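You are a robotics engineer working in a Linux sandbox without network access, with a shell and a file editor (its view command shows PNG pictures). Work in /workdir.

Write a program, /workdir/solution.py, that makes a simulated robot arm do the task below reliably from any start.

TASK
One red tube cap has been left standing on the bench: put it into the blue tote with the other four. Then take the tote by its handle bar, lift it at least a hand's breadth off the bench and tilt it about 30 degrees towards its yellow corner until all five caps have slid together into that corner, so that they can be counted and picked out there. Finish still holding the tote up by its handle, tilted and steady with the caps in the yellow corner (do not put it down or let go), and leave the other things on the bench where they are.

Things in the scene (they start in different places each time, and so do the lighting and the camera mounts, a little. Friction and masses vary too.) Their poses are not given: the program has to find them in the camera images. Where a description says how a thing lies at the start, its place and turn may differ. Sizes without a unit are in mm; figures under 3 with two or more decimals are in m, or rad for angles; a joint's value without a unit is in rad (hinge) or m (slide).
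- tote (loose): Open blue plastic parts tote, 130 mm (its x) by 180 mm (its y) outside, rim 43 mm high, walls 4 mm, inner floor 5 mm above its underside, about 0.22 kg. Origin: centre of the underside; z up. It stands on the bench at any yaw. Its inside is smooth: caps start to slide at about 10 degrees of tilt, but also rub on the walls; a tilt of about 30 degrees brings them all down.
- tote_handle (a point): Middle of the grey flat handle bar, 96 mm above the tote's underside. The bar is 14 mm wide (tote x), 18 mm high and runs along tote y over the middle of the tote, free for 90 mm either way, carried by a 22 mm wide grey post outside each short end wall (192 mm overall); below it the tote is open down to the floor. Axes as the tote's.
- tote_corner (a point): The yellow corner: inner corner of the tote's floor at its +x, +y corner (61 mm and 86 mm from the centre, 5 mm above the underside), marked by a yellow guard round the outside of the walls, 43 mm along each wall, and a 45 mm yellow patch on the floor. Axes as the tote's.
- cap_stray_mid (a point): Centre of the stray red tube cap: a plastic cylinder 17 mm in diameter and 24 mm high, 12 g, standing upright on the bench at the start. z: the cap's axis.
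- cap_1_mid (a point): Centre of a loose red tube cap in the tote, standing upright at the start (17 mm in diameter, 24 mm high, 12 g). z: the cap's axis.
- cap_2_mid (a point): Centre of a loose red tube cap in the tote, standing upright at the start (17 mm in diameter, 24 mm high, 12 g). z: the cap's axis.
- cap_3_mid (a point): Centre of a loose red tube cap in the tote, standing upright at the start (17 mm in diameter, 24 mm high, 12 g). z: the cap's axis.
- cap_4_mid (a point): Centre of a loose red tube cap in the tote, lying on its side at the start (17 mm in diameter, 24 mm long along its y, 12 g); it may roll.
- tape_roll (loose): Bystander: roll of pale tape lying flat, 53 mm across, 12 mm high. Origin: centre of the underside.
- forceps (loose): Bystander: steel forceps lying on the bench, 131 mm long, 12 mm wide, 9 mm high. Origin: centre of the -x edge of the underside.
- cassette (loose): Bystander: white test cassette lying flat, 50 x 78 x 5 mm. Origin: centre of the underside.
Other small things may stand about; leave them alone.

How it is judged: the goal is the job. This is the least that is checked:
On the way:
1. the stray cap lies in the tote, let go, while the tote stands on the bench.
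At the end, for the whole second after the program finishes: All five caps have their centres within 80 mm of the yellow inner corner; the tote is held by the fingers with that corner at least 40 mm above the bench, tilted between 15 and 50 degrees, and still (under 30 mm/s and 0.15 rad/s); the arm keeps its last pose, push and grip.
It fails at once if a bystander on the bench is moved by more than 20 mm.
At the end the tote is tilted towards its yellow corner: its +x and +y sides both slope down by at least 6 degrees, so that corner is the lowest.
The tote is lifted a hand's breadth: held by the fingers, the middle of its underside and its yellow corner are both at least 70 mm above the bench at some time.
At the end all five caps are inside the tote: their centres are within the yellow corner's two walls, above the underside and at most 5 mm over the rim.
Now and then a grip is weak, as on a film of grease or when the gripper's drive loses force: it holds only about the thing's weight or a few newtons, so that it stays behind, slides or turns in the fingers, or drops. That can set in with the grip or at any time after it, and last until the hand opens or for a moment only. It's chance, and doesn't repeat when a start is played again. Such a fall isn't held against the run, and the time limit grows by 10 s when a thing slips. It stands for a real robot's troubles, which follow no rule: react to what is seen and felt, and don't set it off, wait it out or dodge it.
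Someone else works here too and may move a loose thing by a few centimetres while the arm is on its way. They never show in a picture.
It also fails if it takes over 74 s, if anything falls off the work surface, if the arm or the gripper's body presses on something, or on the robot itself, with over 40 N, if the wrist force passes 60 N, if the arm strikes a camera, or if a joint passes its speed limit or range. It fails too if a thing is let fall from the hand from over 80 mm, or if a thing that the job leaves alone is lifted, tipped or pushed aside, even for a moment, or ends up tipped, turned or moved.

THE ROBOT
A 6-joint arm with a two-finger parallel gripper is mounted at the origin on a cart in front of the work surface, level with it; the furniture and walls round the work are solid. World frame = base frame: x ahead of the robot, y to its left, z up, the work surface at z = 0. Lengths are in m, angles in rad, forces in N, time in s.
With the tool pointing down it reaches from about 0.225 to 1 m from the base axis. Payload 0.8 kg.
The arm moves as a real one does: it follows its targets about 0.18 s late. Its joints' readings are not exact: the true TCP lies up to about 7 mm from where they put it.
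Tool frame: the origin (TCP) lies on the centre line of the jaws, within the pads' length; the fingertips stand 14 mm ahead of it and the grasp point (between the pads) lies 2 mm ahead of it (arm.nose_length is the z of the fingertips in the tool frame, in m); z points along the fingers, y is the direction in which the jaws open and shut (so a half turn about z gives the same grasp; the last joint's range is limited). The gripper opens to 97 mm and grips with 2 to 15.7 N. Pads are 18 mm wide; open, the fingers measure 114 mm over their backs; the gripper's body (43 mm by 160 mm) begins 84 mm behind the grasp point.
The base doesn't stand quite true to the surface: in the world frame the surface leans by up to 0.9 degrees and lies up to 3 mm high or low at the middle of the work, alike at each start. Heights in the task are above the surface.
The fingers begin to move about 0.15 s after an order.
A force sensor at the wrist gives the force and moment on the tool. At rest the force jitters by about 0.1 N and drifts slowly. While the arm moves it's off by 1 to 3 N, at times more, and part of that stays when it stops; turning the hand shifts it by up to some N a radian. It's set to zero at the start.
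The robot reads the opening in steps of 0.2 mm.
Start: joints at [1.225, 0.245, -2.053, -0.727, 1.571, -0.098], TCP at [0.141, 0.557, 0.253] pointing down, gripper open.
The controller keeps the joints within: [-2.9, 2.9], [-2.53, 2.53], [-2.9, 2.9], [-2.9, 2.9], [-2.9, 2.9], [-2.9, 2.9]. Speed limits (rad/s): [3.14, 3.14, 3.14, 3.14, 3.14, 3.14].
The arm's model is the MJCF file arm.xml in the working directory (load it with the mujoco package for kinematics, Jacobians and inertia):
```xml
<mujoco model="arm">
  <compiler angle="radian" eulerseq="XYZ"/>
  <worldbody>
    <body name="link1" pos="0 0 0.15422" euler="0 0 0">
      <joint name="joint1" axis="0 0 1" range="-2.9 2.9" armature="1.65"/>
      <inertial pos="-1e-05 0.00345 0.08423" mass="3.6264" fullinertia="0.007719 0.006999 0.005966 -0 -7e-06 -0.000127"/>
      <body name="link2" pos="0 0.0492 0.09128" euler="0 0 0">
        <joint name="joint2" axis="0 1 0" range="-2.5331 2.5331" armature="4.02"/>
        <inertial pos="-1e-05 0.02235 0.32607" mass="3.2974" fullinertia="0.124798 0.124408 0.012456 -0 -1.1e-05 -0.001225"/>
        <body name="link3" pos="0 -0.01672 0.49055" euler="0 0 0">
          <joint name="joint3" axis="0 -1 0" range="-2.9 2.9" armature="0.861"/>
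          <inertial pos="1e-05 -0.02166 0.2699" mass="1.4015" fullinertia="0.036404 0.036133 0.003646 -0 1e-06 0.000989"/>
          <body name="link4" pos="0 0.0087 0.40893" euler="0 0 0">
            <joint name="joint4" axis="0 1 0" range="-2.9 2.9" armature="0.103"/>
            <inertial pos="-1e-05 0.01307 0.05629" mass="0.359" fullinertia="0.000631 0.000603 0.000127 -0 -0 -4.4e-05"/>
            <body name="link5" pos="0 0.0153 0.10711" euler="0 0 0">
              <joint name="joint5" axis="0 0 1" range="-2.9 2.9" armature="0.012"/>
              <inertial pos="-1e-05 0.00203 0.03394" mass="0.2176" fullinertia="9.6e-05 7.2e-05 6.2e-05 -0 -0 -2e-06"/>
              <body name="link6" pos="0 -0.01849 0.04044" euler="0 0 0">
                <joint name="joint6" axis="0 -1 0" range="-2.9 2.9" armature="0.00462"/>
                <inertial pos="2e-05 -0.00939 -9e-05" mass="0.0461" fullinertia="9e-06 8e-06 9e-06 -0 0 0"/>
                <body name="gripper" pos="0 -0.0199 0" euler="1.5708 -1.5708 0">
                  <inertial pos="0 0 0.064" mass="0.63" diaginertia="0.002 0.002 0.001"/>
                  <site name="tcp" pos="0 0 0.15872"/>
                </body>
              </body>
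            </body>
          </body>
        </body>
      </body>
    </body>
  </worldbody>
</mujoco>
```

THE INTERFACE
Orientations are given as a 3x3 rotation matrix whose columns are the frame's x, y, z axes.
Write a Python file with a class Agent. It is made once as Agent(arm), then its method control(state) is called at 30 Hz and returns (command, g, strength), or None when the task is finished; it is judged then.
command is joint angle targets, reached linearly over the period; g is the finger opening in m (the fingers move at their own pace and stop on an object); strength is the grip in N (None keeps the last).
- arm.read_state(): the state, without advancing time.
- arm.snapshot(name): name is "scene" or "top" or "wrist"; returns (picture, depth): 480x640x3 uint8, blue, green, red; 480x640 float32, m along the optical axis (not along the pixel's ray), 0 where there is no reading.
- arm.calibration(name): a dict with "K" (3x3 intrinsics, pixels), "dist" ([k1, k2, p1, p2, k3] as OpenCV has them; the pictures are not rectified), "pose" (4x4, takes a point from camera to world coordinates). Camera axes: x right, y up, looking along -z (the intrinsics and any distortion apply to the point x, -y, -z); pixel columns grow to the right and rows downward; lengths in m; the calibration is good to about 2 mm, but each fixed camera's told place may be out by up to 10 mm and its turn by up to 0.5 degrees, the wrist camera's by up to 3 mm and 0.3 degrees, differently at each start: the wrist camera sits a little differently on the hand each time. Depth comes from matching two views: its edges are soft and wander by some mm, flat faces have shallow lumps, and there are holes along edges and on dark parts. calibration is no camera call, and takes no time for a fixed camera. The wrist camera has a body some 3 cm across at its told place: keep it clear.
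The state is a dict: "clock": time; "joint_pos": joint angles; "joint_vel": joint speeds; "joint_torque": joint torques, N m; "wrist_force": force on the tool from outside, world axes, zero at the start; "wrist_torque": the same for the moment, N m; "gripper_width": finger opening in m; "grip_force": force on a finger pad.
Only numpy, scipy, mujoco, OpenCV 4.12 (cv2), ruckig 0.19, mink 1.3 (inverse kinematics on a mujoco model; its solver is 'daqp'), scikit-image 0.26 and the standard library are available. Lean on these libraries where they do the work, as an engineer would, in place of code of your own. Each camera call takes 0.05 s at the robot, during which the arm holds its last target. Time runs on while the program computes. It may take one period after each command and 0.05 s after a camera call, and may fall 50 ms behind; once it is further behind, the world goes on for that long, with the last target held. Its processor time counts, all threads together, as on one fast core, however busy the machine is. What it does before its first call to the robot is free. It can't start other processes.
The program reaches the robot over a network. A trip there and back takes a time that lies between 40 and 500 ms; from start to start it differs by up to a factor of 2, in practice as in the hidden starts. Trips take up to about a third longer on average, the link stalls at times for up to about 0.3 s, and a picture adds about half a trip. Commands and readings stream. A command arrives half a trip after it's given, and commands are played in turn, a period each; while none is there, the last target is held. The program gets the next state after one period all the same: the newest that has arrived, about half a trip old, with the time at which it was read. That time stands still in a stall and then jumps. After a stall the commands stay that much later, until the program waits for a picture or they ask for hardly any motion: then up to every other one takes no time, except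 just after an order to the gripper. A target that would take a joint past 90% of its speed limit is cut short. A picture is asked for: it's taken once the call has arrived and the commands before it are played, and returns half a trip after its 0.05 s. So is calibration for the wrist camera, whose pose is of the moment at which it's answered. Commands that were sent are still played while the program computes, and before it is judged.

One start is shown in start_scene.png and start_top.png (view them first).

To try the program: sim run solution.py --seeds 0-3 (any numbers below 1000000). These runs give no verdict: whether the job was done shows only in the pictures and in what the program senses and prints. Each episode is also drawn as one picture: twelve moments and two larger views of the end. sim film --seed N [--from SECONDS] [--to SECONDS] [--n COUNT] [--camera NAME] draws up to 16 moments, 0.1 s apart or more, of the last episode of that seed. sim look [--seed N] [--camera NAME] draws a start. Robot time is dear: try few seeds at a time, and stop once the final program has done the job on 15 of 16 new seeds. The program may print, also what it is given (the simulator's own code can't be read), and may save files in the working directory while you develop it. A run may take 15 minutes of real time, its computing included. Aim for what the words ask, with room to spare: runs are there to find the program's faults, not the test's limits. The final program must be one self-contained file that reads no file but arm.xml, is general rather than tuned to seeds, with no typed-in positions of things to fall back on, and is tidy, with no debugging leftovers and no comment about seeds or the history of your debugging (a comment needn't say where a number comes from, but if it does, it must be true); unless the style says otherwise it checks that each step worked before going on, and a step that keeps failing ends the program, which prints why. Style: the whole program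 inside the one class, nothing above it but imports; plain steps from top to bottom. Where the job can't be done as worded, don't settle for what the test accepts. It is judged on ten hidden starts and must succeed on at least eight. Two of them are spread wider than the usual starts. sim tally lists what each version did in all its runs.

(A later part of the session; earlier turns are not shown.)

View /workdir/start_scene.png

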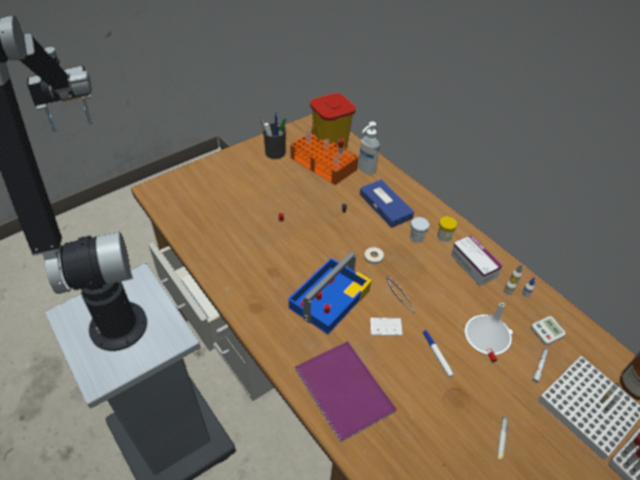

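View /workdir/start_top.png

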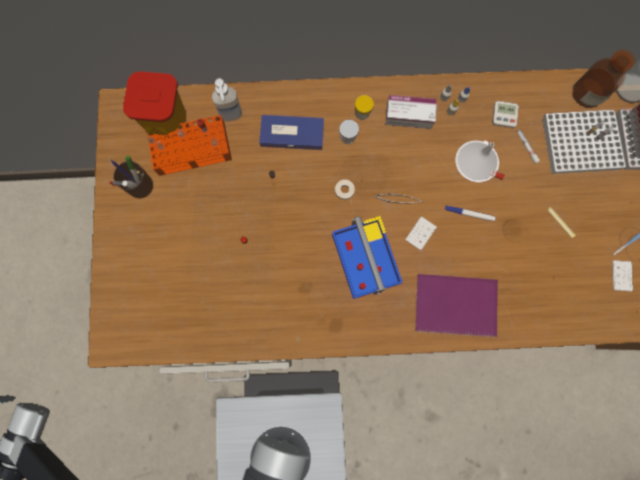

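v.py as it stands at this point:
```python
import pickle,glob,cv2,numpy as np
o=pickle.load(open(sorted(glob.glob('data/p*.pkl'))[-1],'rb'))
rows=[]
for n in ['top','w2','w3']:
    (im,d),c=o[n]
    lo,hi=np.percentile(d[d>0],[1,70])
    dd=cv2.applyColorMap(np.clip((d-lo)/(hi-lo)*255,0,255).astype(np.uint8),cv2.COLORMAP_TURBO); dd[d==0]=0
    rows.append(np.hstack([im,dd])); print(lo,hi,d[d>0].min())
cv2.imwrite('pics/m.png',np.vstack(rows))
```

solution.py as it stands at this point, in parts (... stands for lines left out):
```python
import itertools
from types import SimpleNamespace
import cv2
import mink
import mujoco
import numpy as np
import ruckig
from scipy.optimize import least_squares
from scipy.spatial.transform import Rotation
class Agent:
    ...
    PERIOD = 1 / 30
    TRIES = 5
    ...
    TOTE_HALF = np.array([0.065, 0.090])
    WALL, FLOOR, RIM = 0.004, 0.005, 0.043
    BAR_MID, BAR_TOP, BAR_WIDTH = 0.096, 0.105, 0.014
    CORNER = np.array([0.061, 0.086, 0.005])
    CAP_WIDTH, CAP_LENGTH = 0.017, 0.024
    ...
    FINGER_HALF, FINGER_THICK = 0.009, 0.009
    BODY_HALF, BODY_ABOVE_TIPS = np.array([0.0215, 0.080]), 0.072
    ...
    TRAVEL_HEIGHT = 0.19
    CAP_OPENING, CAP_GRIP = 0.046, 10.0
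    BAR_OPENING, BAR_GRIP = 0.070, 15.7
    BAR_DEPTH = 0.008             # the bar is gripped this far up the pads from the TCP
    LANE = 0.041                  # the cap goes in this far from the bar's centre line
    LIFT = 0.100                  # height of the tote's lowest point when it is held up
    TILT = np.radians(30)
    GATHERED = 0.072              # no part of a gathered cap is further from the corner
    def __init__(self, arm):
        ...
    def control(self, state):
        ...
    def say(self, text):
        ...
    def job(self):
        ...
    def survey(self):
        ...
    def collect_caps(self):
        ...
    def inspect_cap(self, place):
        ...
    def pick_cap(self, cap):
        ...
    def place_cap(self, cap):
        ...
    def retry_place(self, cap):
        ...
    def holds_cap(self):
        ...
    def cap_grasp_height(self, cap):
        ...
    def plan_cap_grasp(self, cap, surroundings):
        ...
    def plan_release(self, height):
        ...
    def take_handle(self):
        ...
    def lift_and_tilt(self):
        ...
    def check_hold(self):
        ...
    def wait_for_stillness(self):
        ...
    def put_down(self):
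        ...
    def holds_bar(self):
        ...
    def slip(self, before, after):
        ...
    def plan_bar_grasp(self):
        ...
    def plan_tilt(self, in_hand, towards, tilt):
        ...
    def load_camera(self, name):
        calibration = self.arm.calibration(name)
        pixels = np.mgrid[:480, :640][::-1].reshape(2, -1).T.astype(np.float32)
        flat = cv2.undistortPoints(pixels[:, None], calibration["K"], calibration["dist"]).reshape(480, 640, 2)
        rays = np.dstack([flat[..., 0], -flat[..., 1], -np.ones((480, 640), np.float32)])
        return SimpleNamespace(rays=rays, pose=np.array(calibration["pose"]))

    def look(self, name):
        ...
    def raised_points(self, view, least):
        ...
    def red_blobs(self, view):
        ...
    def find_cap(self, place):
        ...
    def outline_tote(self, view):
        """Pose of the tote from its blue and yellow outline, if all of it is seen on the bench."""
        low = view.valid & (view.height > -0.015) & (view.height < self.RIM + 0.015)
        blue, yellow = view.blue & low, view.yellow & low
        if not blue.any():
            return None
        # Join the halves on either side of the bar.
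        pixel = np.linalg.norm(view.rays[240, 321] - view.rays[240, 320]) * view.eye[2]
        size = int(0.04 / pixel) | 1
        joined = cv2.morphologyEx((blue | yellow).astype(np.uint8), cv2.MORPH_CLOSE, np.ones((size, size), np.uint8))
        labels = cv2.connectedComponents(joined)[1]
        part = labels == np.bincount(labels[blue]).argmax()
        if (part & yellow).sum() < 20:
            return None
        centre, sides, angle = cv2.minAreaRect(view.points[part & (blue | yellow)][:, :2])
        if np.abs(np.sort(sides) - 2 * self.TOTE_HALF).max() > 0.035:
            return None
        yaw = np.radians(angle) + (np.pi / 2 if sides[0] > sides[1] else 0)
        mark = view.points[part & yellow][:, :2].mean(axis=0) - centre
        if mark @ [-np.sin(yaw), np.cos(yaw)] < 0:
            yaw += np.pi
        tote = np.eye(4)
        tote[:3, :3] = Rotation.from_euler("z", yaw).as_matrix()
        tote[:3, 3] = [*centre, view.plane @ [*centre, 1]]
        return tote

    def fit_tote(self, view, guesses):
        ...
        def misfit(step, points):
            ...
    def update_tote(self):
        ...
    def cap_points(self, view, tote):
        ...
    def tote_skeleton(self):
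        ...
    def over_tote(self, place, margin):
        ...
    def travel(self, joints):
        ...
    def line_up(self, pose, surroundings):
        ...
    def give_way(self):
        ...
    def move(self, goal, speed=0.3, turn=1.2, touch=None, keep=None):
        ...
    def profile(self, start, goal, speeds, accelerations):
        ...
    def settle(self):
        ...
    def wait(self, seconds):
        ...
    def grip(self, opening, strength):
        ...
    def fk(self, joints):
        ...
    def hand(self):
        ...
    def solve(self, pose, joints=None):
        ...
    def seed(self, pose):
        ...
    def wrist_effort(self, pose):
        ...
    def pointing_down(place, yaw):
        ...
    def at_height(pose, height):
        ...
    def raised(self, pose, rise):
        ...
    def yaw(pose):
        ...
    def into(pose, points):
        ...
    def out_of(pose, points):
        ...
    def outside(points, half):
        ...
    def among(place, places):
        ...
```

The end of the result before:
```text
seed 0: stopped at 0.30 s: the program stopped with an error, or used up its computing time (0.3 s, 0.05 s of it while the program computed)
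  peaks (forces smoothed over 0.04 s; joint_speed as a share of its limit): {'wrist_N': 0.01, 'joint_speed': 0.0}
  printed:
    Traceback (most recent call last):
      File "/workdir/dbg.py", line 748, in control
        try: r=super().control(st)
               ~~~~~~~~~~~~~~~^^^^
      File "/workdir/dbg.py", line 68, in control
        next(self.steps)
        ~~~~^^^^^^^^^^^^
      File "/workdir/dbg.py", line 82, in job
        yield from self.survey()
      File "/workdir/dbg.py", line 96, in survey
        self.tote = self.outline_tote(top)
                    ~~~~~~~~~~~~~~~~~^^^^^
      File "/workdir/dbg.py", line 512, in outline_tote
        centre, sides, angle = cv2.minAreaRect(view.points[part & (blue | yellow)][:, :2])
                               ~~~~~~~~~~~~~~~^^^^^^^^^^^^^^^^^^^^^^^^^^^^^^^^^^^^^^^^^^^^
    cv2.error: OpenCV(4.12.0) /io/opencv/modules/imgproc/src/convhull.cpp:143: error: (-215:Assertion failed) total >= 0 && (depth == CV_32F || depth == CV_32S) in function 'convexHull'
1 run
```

```bash
cd /workdir; sed -i 's/-np.ones((480, 640), np.float32)\])/-np.ones((480, 640))]).astype(np.float32)/; s/cv2.minAreaRect(view.points\[part & (blue | yellow)\]\[:, :2\])/cv2.minAreaRect(view.points[part \& (blue | yellow)][:, :2].astype(np.float32))/' solution.py; python mkdbg.py -v; sim run dbg.py --seeds 0
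```

```text
seed 0: ran (38.08 s, 0.11 s of it while the program computed)
  peaks (forces smoothed over 0.04 s; joint_speed as a share of its limit): {'wrist_N': 3.63, 'joint_speed': 0.69}
  printed:
    [  2.6 s]   cap (array([ 0.6456, -0.0162,  0.0063]), np.float64(-0.0057), 0.0224, array([0.0174, 0.0217]))
    [  4.1 s]   cap (array([ 0.6453, -0.0157,  0.0075]), np.float64(-0.0045), 0.0226, array([0.0176, 0.025 ]))
    [  6.9 s] The cap is not in the fingers.
    [ 12.3 s]   cap (array([ 0.6444, -0.0178,  0.0063]), np.float64(-0.0057), 0.0221, array([0.0174, 0.0215]))
    [ 13.9 s]   cap (array([ 0.644 , -0.0171,  0.0075]), np.float64(-0.0045), 0.0226, array([0.0175, 0.025 ]))
    [ 19.3 s]   fit (array([ 0.5509,  0.0842, -0.0043]), array([  -0.6,   -0.7, -144.4])) 0.11 s
    [ 20.4 s]   fit (array([ 0.5515,  0.0844, -0.0041]), array([  -0.6,   -0.6, -144.3])) 0.08 s
    [ 25.4 s]   fit (array([ 0.5519,  0.0844, -0.0033]), array([  -0.6,   -0.5, -144.5])) 0.08 s
    [ 25.4 s] The cap lies in the tote.
    [ 27.9 s]   fit (array([ 0.5514,  0.0851, -0.0039]), array([  -0.1,   -0.4, -145.1])) 0.08 s
    [ 29.9 s]   fit (array([ 0.5512,  0.0848, -0.0028]), array([  -0.1,   -0.5, -144.6])) 0.08 s
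    [ 31.3 s]   fit (array([ 0.5496,  0.0847, -0.0025]), array([  -0.2,   -0.4, -145.1])) 0.14 s
    [ 32.5 s]   fit (array([0.5491, 0.0844, 0.0122]), array([  -0.2,   -0.4, -144.7])) 0.05 s
    [ 32.5 s]   hold True slid 0.3 turned 0.4 w 13.7 f 15.7
    [ 34.0 s]   fit (array([0.5494, 0.0843, 0.0971]), array([  -0.3,   -0.4, -144.5])) 0.04 s
    [ 34.0 s]   hold True slid 0.4 turned 0.6 w 13.7 f 15.7
    [ 36.0 s]   fit (array([0.5512, 0.0943, 0.1519]), array([ -21.6,   20.4, -148.8])) 0.06 s
    [ 36.0 s]   hold True slid 0.6 turned 0.9 w 13.7 f 15.7
    [ 36.7 s]   fit (array([0.5509, 0.0944, 0.1517]), array([ -21.9,   20.2, -149.4])) 0.04 s
    [ 36.7 s]   hold True slid 0.5 turned 0.6 w 13.7 f 15.7
    [ 36.7 s] Tilt 29 deg, sides 20 and 20 deg; the caps reach 68 mm from the corner.
    [ 36.7 s] Done: the tote is held up, tilted and steady, with the caps in its corner.
    data/r1799217175652.pkl
seed 0 drawn, picture: /workdir/pics/film_3_0.png
1 run
```

View /workdir/pics/film_3_0.png

```bash
cd /workdir; cat > tr.py <<'E'
import pickle,sys,glob,numpy as np,mujoco
np.set_printoptions(precision=3,suppress=True,linewidth=200)
f=sys.argv[1]; a,b=map(float,sys.argv[2:4]); k=int(sys.argv[4]) if len(sys.argv)>4 else 2
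L=pickle.load(open(f,'rb'))
m=mujoco.MjModel.from_xml_path('arm.xml'); D=mujoco.MjData(m)
def fk(q): D.qpos[:]=q; mujoco.mj_kinematics(m,D); return D.site_xpos[0].copy()
for st,q,g in L['states'][::k]:
    if a<=st['clock']<=b: print('%.2f'%st['clock'],fk(st['joint_pos']),'%.3f'%fk(q)[2],'g %.3f w %.4f f %.1f'%(g,st['gripper_width'],st['grip_force']),st['wrist_force'].round(1),st['wrist_torque'])
E
cat > pv.py <<'E'
import pickle,sys,cv2,numpy as np
ims=[]
for f in sys.argv[1:]:
    f,_,idx=f.partition(':'); L=pickle.load(open(f,'rb'))
    P=L['pics'] if not idx else [L['pics'][int(i)] for i in idx.split(',')]
    for n,(im,d),st in P:
        im=im.copy(); cv2.putText(im,'%s %.1f'%(n,st['clock']),(5,25),0,0.8,(255,255,255),2); ims.append(cv2.resize(im,(480,360),interpolation=cv2.INTER_AREA))
while len(ims)%4: ims.append(0*ims[0])
cv2.imwrite('pics/m.png',np.vstack([np.hstack(ims[i:i+4]) for i in range(0,len(ims),4)]))
E
f=$(ls data/r*|tail -1); python tr.py $f 4 8; python pv.py $f
```

View /workdir/pics/m.png

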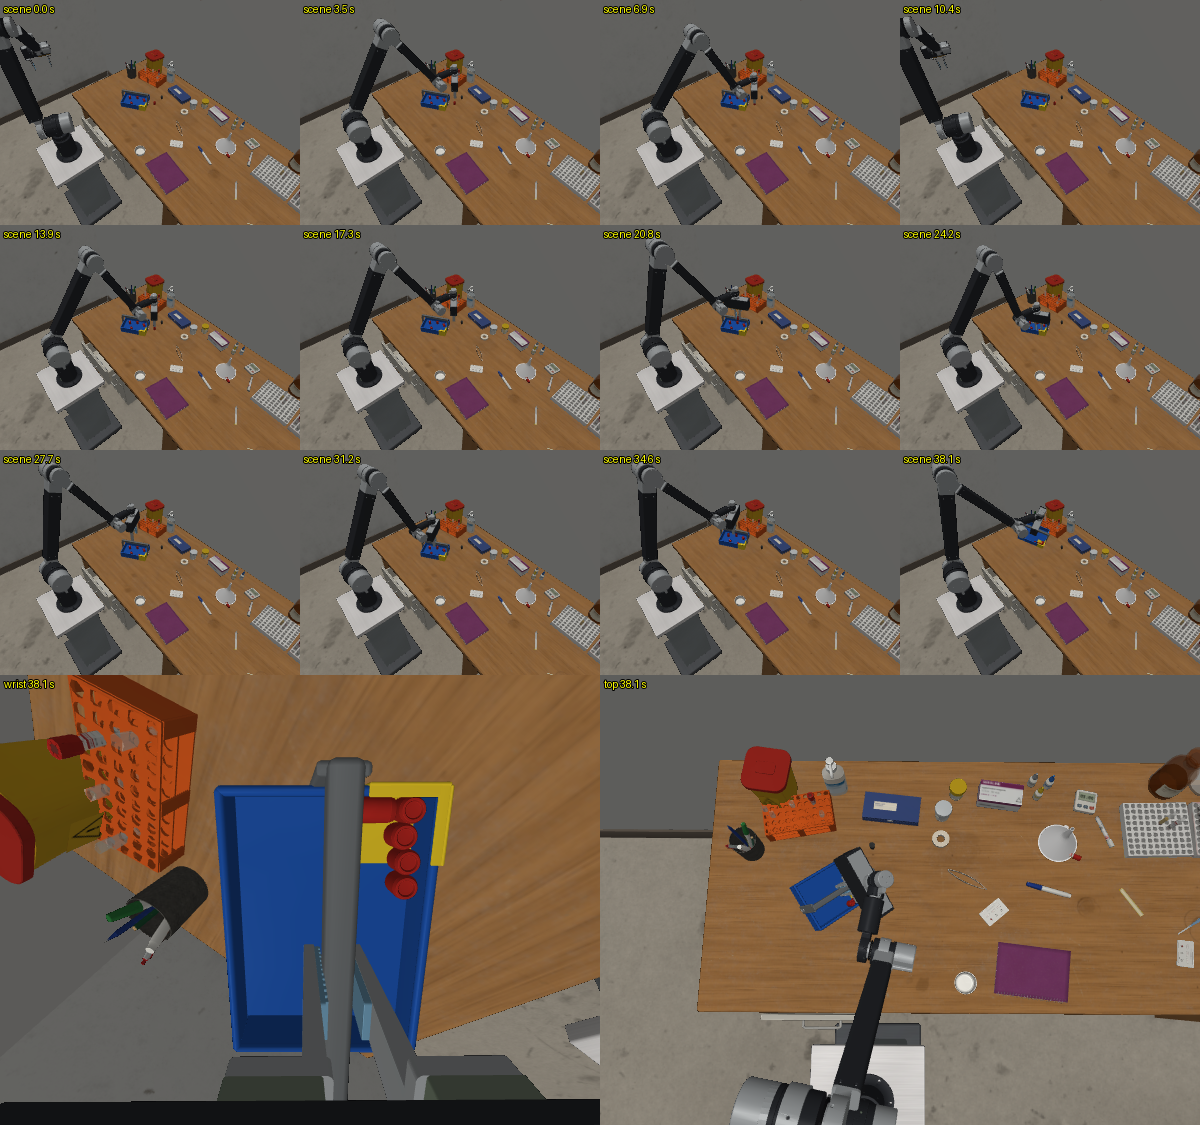

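```text
4.11 [ 0.646 -0.016  0.066] 0.065 g 0.046 w 0.0461 f 0.0 [ 0.7 -1.8  0. ] [-0.053 -0.018 -0.02 ]
4.17 [ 0.646 -0.016  0.066] 0.062 g 0.046 w 0.0461 f 0.0 [ 0.6 -1.9 -0. ] [-0.049 -0.023 -0.022]
4.24 [ 0.646 -0.016  0.066] 0.056 g 0.046 w 0.0461 f 0.0 [ 0.7 -1.8  0.1] [-0.057 -0.014 -0.019]
4.32 [ 0.646 -0.016  0.065] 0.050 g 0.046 w 0.0461 f 0.0 [ 0.7 -1.7 -0.1] [-0.048 -0.013 -0.019]
4.38 [ 0.646 -0.016  0.065] 0.047 g 0.046 w 0.0461 f 0.0 [ 0.2 -1.5 -0. ] [-0.054 -0.002 -0.023]
4.44 [ 0.646 -0.016  0.062] 0.047 g 0.046 w 0.0461 f 0.0 [ 0.7 -2.   0.1] [-0.059 -0.025 -0.022]
4.52 [ 0.646 -0.016  0.057] 0.046 g 0.046 w 0.0461 f 0.0 [ 0.8 -1.9 -0.3] [-0.068 -0.017 -0.018]
4.58 [ 0.645 -0.016  0.052] 0.046 g 0.046 w 0.0461 f 0.0 [ 0.7 -1.7 -0.8] [-0.065 -0.018 -0.016]
4.64 [ 0.645 -0.016  0.049] 0.045 g 0.046 w 0.0461 f 0.0 [ 0.8 -1.9 -0.6] [-0.059  0.001 -0.023]
4.71 [ 0.645 -0.016  0.047] 0.042 g 0.046 w 0.0461 f 0.0 [ 0.4 -2.1 -0. ] [-0.057 -0.007 -0.012]
4.78 [ 0.645 -0.016  0.046] 0.039 g 0.046 w 0.0461 f 0.0 [ 0.4 -2.1 -0.1] [-0.059 -0.013 -0.015]
4.85 [ 0.645 -0.016  0.046] 0.036 g 0.046 w 0.0461 f 0.0 [ 0.6 -2.2 -0.2] [-0.058 -0.01  -0.016]
4.92 [ 0.645 -0.016  0.045] 0.033 g 0.046 w 0.0461 f 0.0 [ 0.8 -1.8  0.1] [-0.06  -0.017 -0.018]
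4.97 [ 0.645 -0.016  0.043] 0.029 g 0.046 w 0.0461 f 0.0 [ 0.5 -2.2 -0.3] [-0.059 -0.005 -0.017]
5.04 [ 0.645 -0.016  0.04 ] 0.026 g 0.046 w 0.0461 f 0.0 [ 0.6 -2.2 -0.2] [-0.055 -0.022 -0.019]
5.11 [ 0.645 -0.016  0.037] 0.023 g 0.046 w 0.0461 f 0.0 [-0.2 -2.  -0.6] [-0.061 -0.004 -0.02 ]
5.17 [ 0.645 -0.016  0.033] 0.020 g 0.046 w 0.0461 f 0.0 [ 0.1 -3.2 -0.3] [-0.06  -0.008 -0.015]
5.24 [ 0.645 -0.016  0.03 ] 0.018 g 0.046 w 0.0461 f 0.0 [ 0.9 -2.6  0.2] [-0.056 -0.013 -0.014]
5.32 [ 0.644 -0.016  0.026] 0.017 g 0.046 w 0.0461 f 0.0 [ 1.1 -1.9 -1.1] [-0.057 -0.018 -0.018]
5.38 [ 0.644 -0.016  0.023] 0.017 g 0.046 w 0.0461 f 0.0 [ 0.5 -1.5  0. ] [-0.05  -0.015 -0.023]
5.44 [ 0.644 -0.016  0.02 ] 0.017 g 0.046 w 0.0461 f 0.0 [ 0.5 -2.2  0.1] [-0.074 -0.022 -0.023]
5.52 [ 0.644 -0.016  0.018] 0.017 g 0.046 w 0.0461 f 0.0 [ 0.3 -2.4  0.2] [-0.068 -0.02  -0.023]
5.58 [ 0.643 -0.016  0.017] 0.017 g 0.046 w 0.0461 f 0.0 [ 0.5 -1.9 -0.1] [-0.058 -0.017 -0.02 ]
5.65 [ 0.643 -0.016  0.016] 0.017 g 0.046 w 0.0461 f 0.0 [ 0.4 -1.9 -0.1] [-0.064 -0.012 -0.017]
5.71 [ 0.644 -0.016  0.016] 0.017 g 0.000 w 0.0461 f 0.0 [ 0.7 -2.2 -0.1] [-0.062 -0.019 -0.016]
5.78 [ 0.644 -0.016  0.016] 0.017 g 0.000 w 0.0461 f 0.0 [ 0.7 -2.1 -0.1] [-0.06  -0.011 -0.019]
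5.84 [ 0.644 -0.016  0.016] 0.017 g 0.000 w 0.0461 f 0.0 [ 0.7 -2.  -0.2] [-0.062 -0.01  -0.017]
5.91 [ 0.644 -0.016  0.016] 0.017 g 0.000 w 0.0461 f 0.0 [ 0.4 -2.  -0.3] [-0.063  0.008 -0.016]
5.98 [ 0.644 -0.016  0.016] 0.017 g 0.000 w 0.0400 f 0.0 [ 0.9 -1.8  0.1] [-0.057 -0.012 -0.019]
6.04 [ 0.645 -0.016  0.016] 0.017 g 0.000 w 0.0323 f 0.0 [ 0.8 -1.8 -0.1] [-0.05  -0.017 -0.021]
6.11 [ 0.645 -0.016  0.016] 0.017 g 0.000 w 0.0228 f 0.0 [ 0.6 -1.6 -0.3] [-0.054 -0.007 -0.025]
6.17 [ 0.645 -0.016  0.016] 0.017 g 0.000 w 0.0165 f 10.0 [ 0.6 -1.7 -0.3] [-0.056 -0.014 -0.015]
6.24 [ 0.645 -0.016  0.016] 0.017 g 0.000 w 0.0165 f 10.0 [ 0.6 -1.6 -0.4] [-0.055 -0.007 -0.011]
6.31 [ 0.645 -0.016  0.016] 0.017 g 0.000 w 0.0165 f 10.0 [ 0.6 -1.7 -0.5] [-0.053 -0.016 -0.018]
6.38 [ 0.645 -0.016  0.016] 0.017 g 0.000 w 0.0166 f 1.8 [ 0.7 -1.7 -0.4] [-0.052 -0.016 -0.019]
6.44 [ 0.645 -0.016  0.016] 0.020 g 0.000 w 0.0168 f 1.0 [ 0.6 -1.6 -0.5] [-0.058 -0.015 -0.013]
6.51 [ 0.645 -0.016  0.016] 0.025 g 0.000 w 0.0168 f 0.9 [ 0.6 -1.7 -0.4] [-0.056 -0.017 -0.023]
6.58 [ 0.645 -0.016  0.016] 0.032 g 0.000 w 0.0168 f 0.9 [ 0.7 -1.7 -0.5] [-0.058 -0.013 -0.02 ]
6.64 [ 0.645 -0.016  0.016] 0.039 g 0.000 w 0.0168 f 0.9 [ 0.8 -1.7 -0.3] [-0.054 -0.015 -0.017]
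6.72 [ 0.644 -0.016  0.017] 0.043 g 0.000 w 0.0168 f 0.9 [ 1.1 -1.9 -0.7] [-0.045 -0.014 -0.016]
6.78 [ 0.644 -0.016  0.02 ] 0.046 g 0.000 w 0.0168 f 0.9 [ 0.1 -2.  -1.1] [-0.053 -0.005 -0.016]
6.85 [ 0.645 -0.016  0.027] 0.046 g 0.000 w 0.0166 f 0.9 [ 1.5 -2.   0.3] [-0.054 -0.008 -0.018]
6.91 [ 0.646 -0.016  0.034] 0.047 g 0.000 w 0.0139 f 0.0 [-0.1 -1.4  1. ] [-0.059 -0.021 -0.022]
6.97 [ 0.646 -0.016  0.04 ] 0.047 g 0.032 w 0.0035 f 0.0 [ 0.6 -1.9  0.6] [-0.053 -0.003 -0.018]
7.04 [ 0.647 -0.016  0.044] 0.050 g 0.032 w 0.0009 f 0.0 [ 0.6 -2.4  0.2] [-0.059 -0.012 -0.021]
7.12 [ 0.647 -0.016  0.046] 0.059 g 0.032 w 0.0005 f 0.0 [ 0.3 -1.5  0.2] [-0.045 -0.008 -0.022]
7.17 [ 0.647 -0.016  0.047] 0.072 g 0.032 w 0.0005 f 0.0 [ 0.4 -1.5  0.1] [-0.052 -0.019 -0.016]
7.24 [ 0.646 -0.016  0.048] 0.090 g 0.032 w 0.0054 f 0.0 [ 0.9 -1.4 -1.1] [-0.049 -0.024 -0.022]
7.32 [ 0.646 -0.016  0.052] 0.110 g 0.032 w 0.0154 f 0.0 [ 1.1 -1.7 -0.8] [-0.073 -0.013 -0.02 ]
7.38 [ 0.646 -0.016  0.058] 0.130 g 0.032 w 0.0237 f 0.0 [ 1.1 -1.7 -0.9] [-0.062 -0.015 -0.023]
7.44 [ 0.645 -0.016  0.07 ] 0.150 g 0.032 w 0.0299 f 0.0 [ 0.1 -0.6 -1.3] [-0.07  -0.026 -0.026]
7.51 [ 0.644 -0.016  0.084] 0.167 g 0.032 w 0.0316 f 0.0 [ 0.4 -1.3 -0.8] [-0.053 -0.037 -0.015]
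7.58 [ 0.642 -0.016  0.104] 0.180 g 0.032 w 0.0319 f 0.0 [ 1.8 -1.8 -1.6] [-0.063 -0.01  -0.022]
7.65 [ 0.642 -0.016  0.123] 0.187 g 0.032 w 0.0320 f 0.0 [-0.6 -2.5 -0.7] [-0.062 -0.02  -0.025]
7.71 [ 0.643 -0.016  0.14 ] 0.190 g 0.032 w 0.0320 f 0.0 [ 0.3 -0.5 -0.3] [-0.059 -0.019 -0.018]
7.78 [ 0.643 -0.016  0.157] 0.190 g 0.032 w 0.0320 f 0.0 [ 0.3 -1.3  0.3] [-0.041 -0.015 -0.016]
7.84 [ 0.643 -0.016  0.171] 0.190 g 0.032 w 0.0320 f 0.0 [ 1.2 -1.5  0.9] [-0.054 -0.018 -0.021]
7.91 [ 0.644 -0.016  0.18 ] 0.191 g 0.032 w 0.0320 f 0.0 [ 0.6 -0.7  1.3] [-0.07  -0.015 -0.018]
7.97 [ 0.644 -0.016  0.185] 0.192 g 0.032 w 0.0320 f 0.0 [ 0.1 -2.1  0.2] [-0.06  -0.012 -0.018]
```

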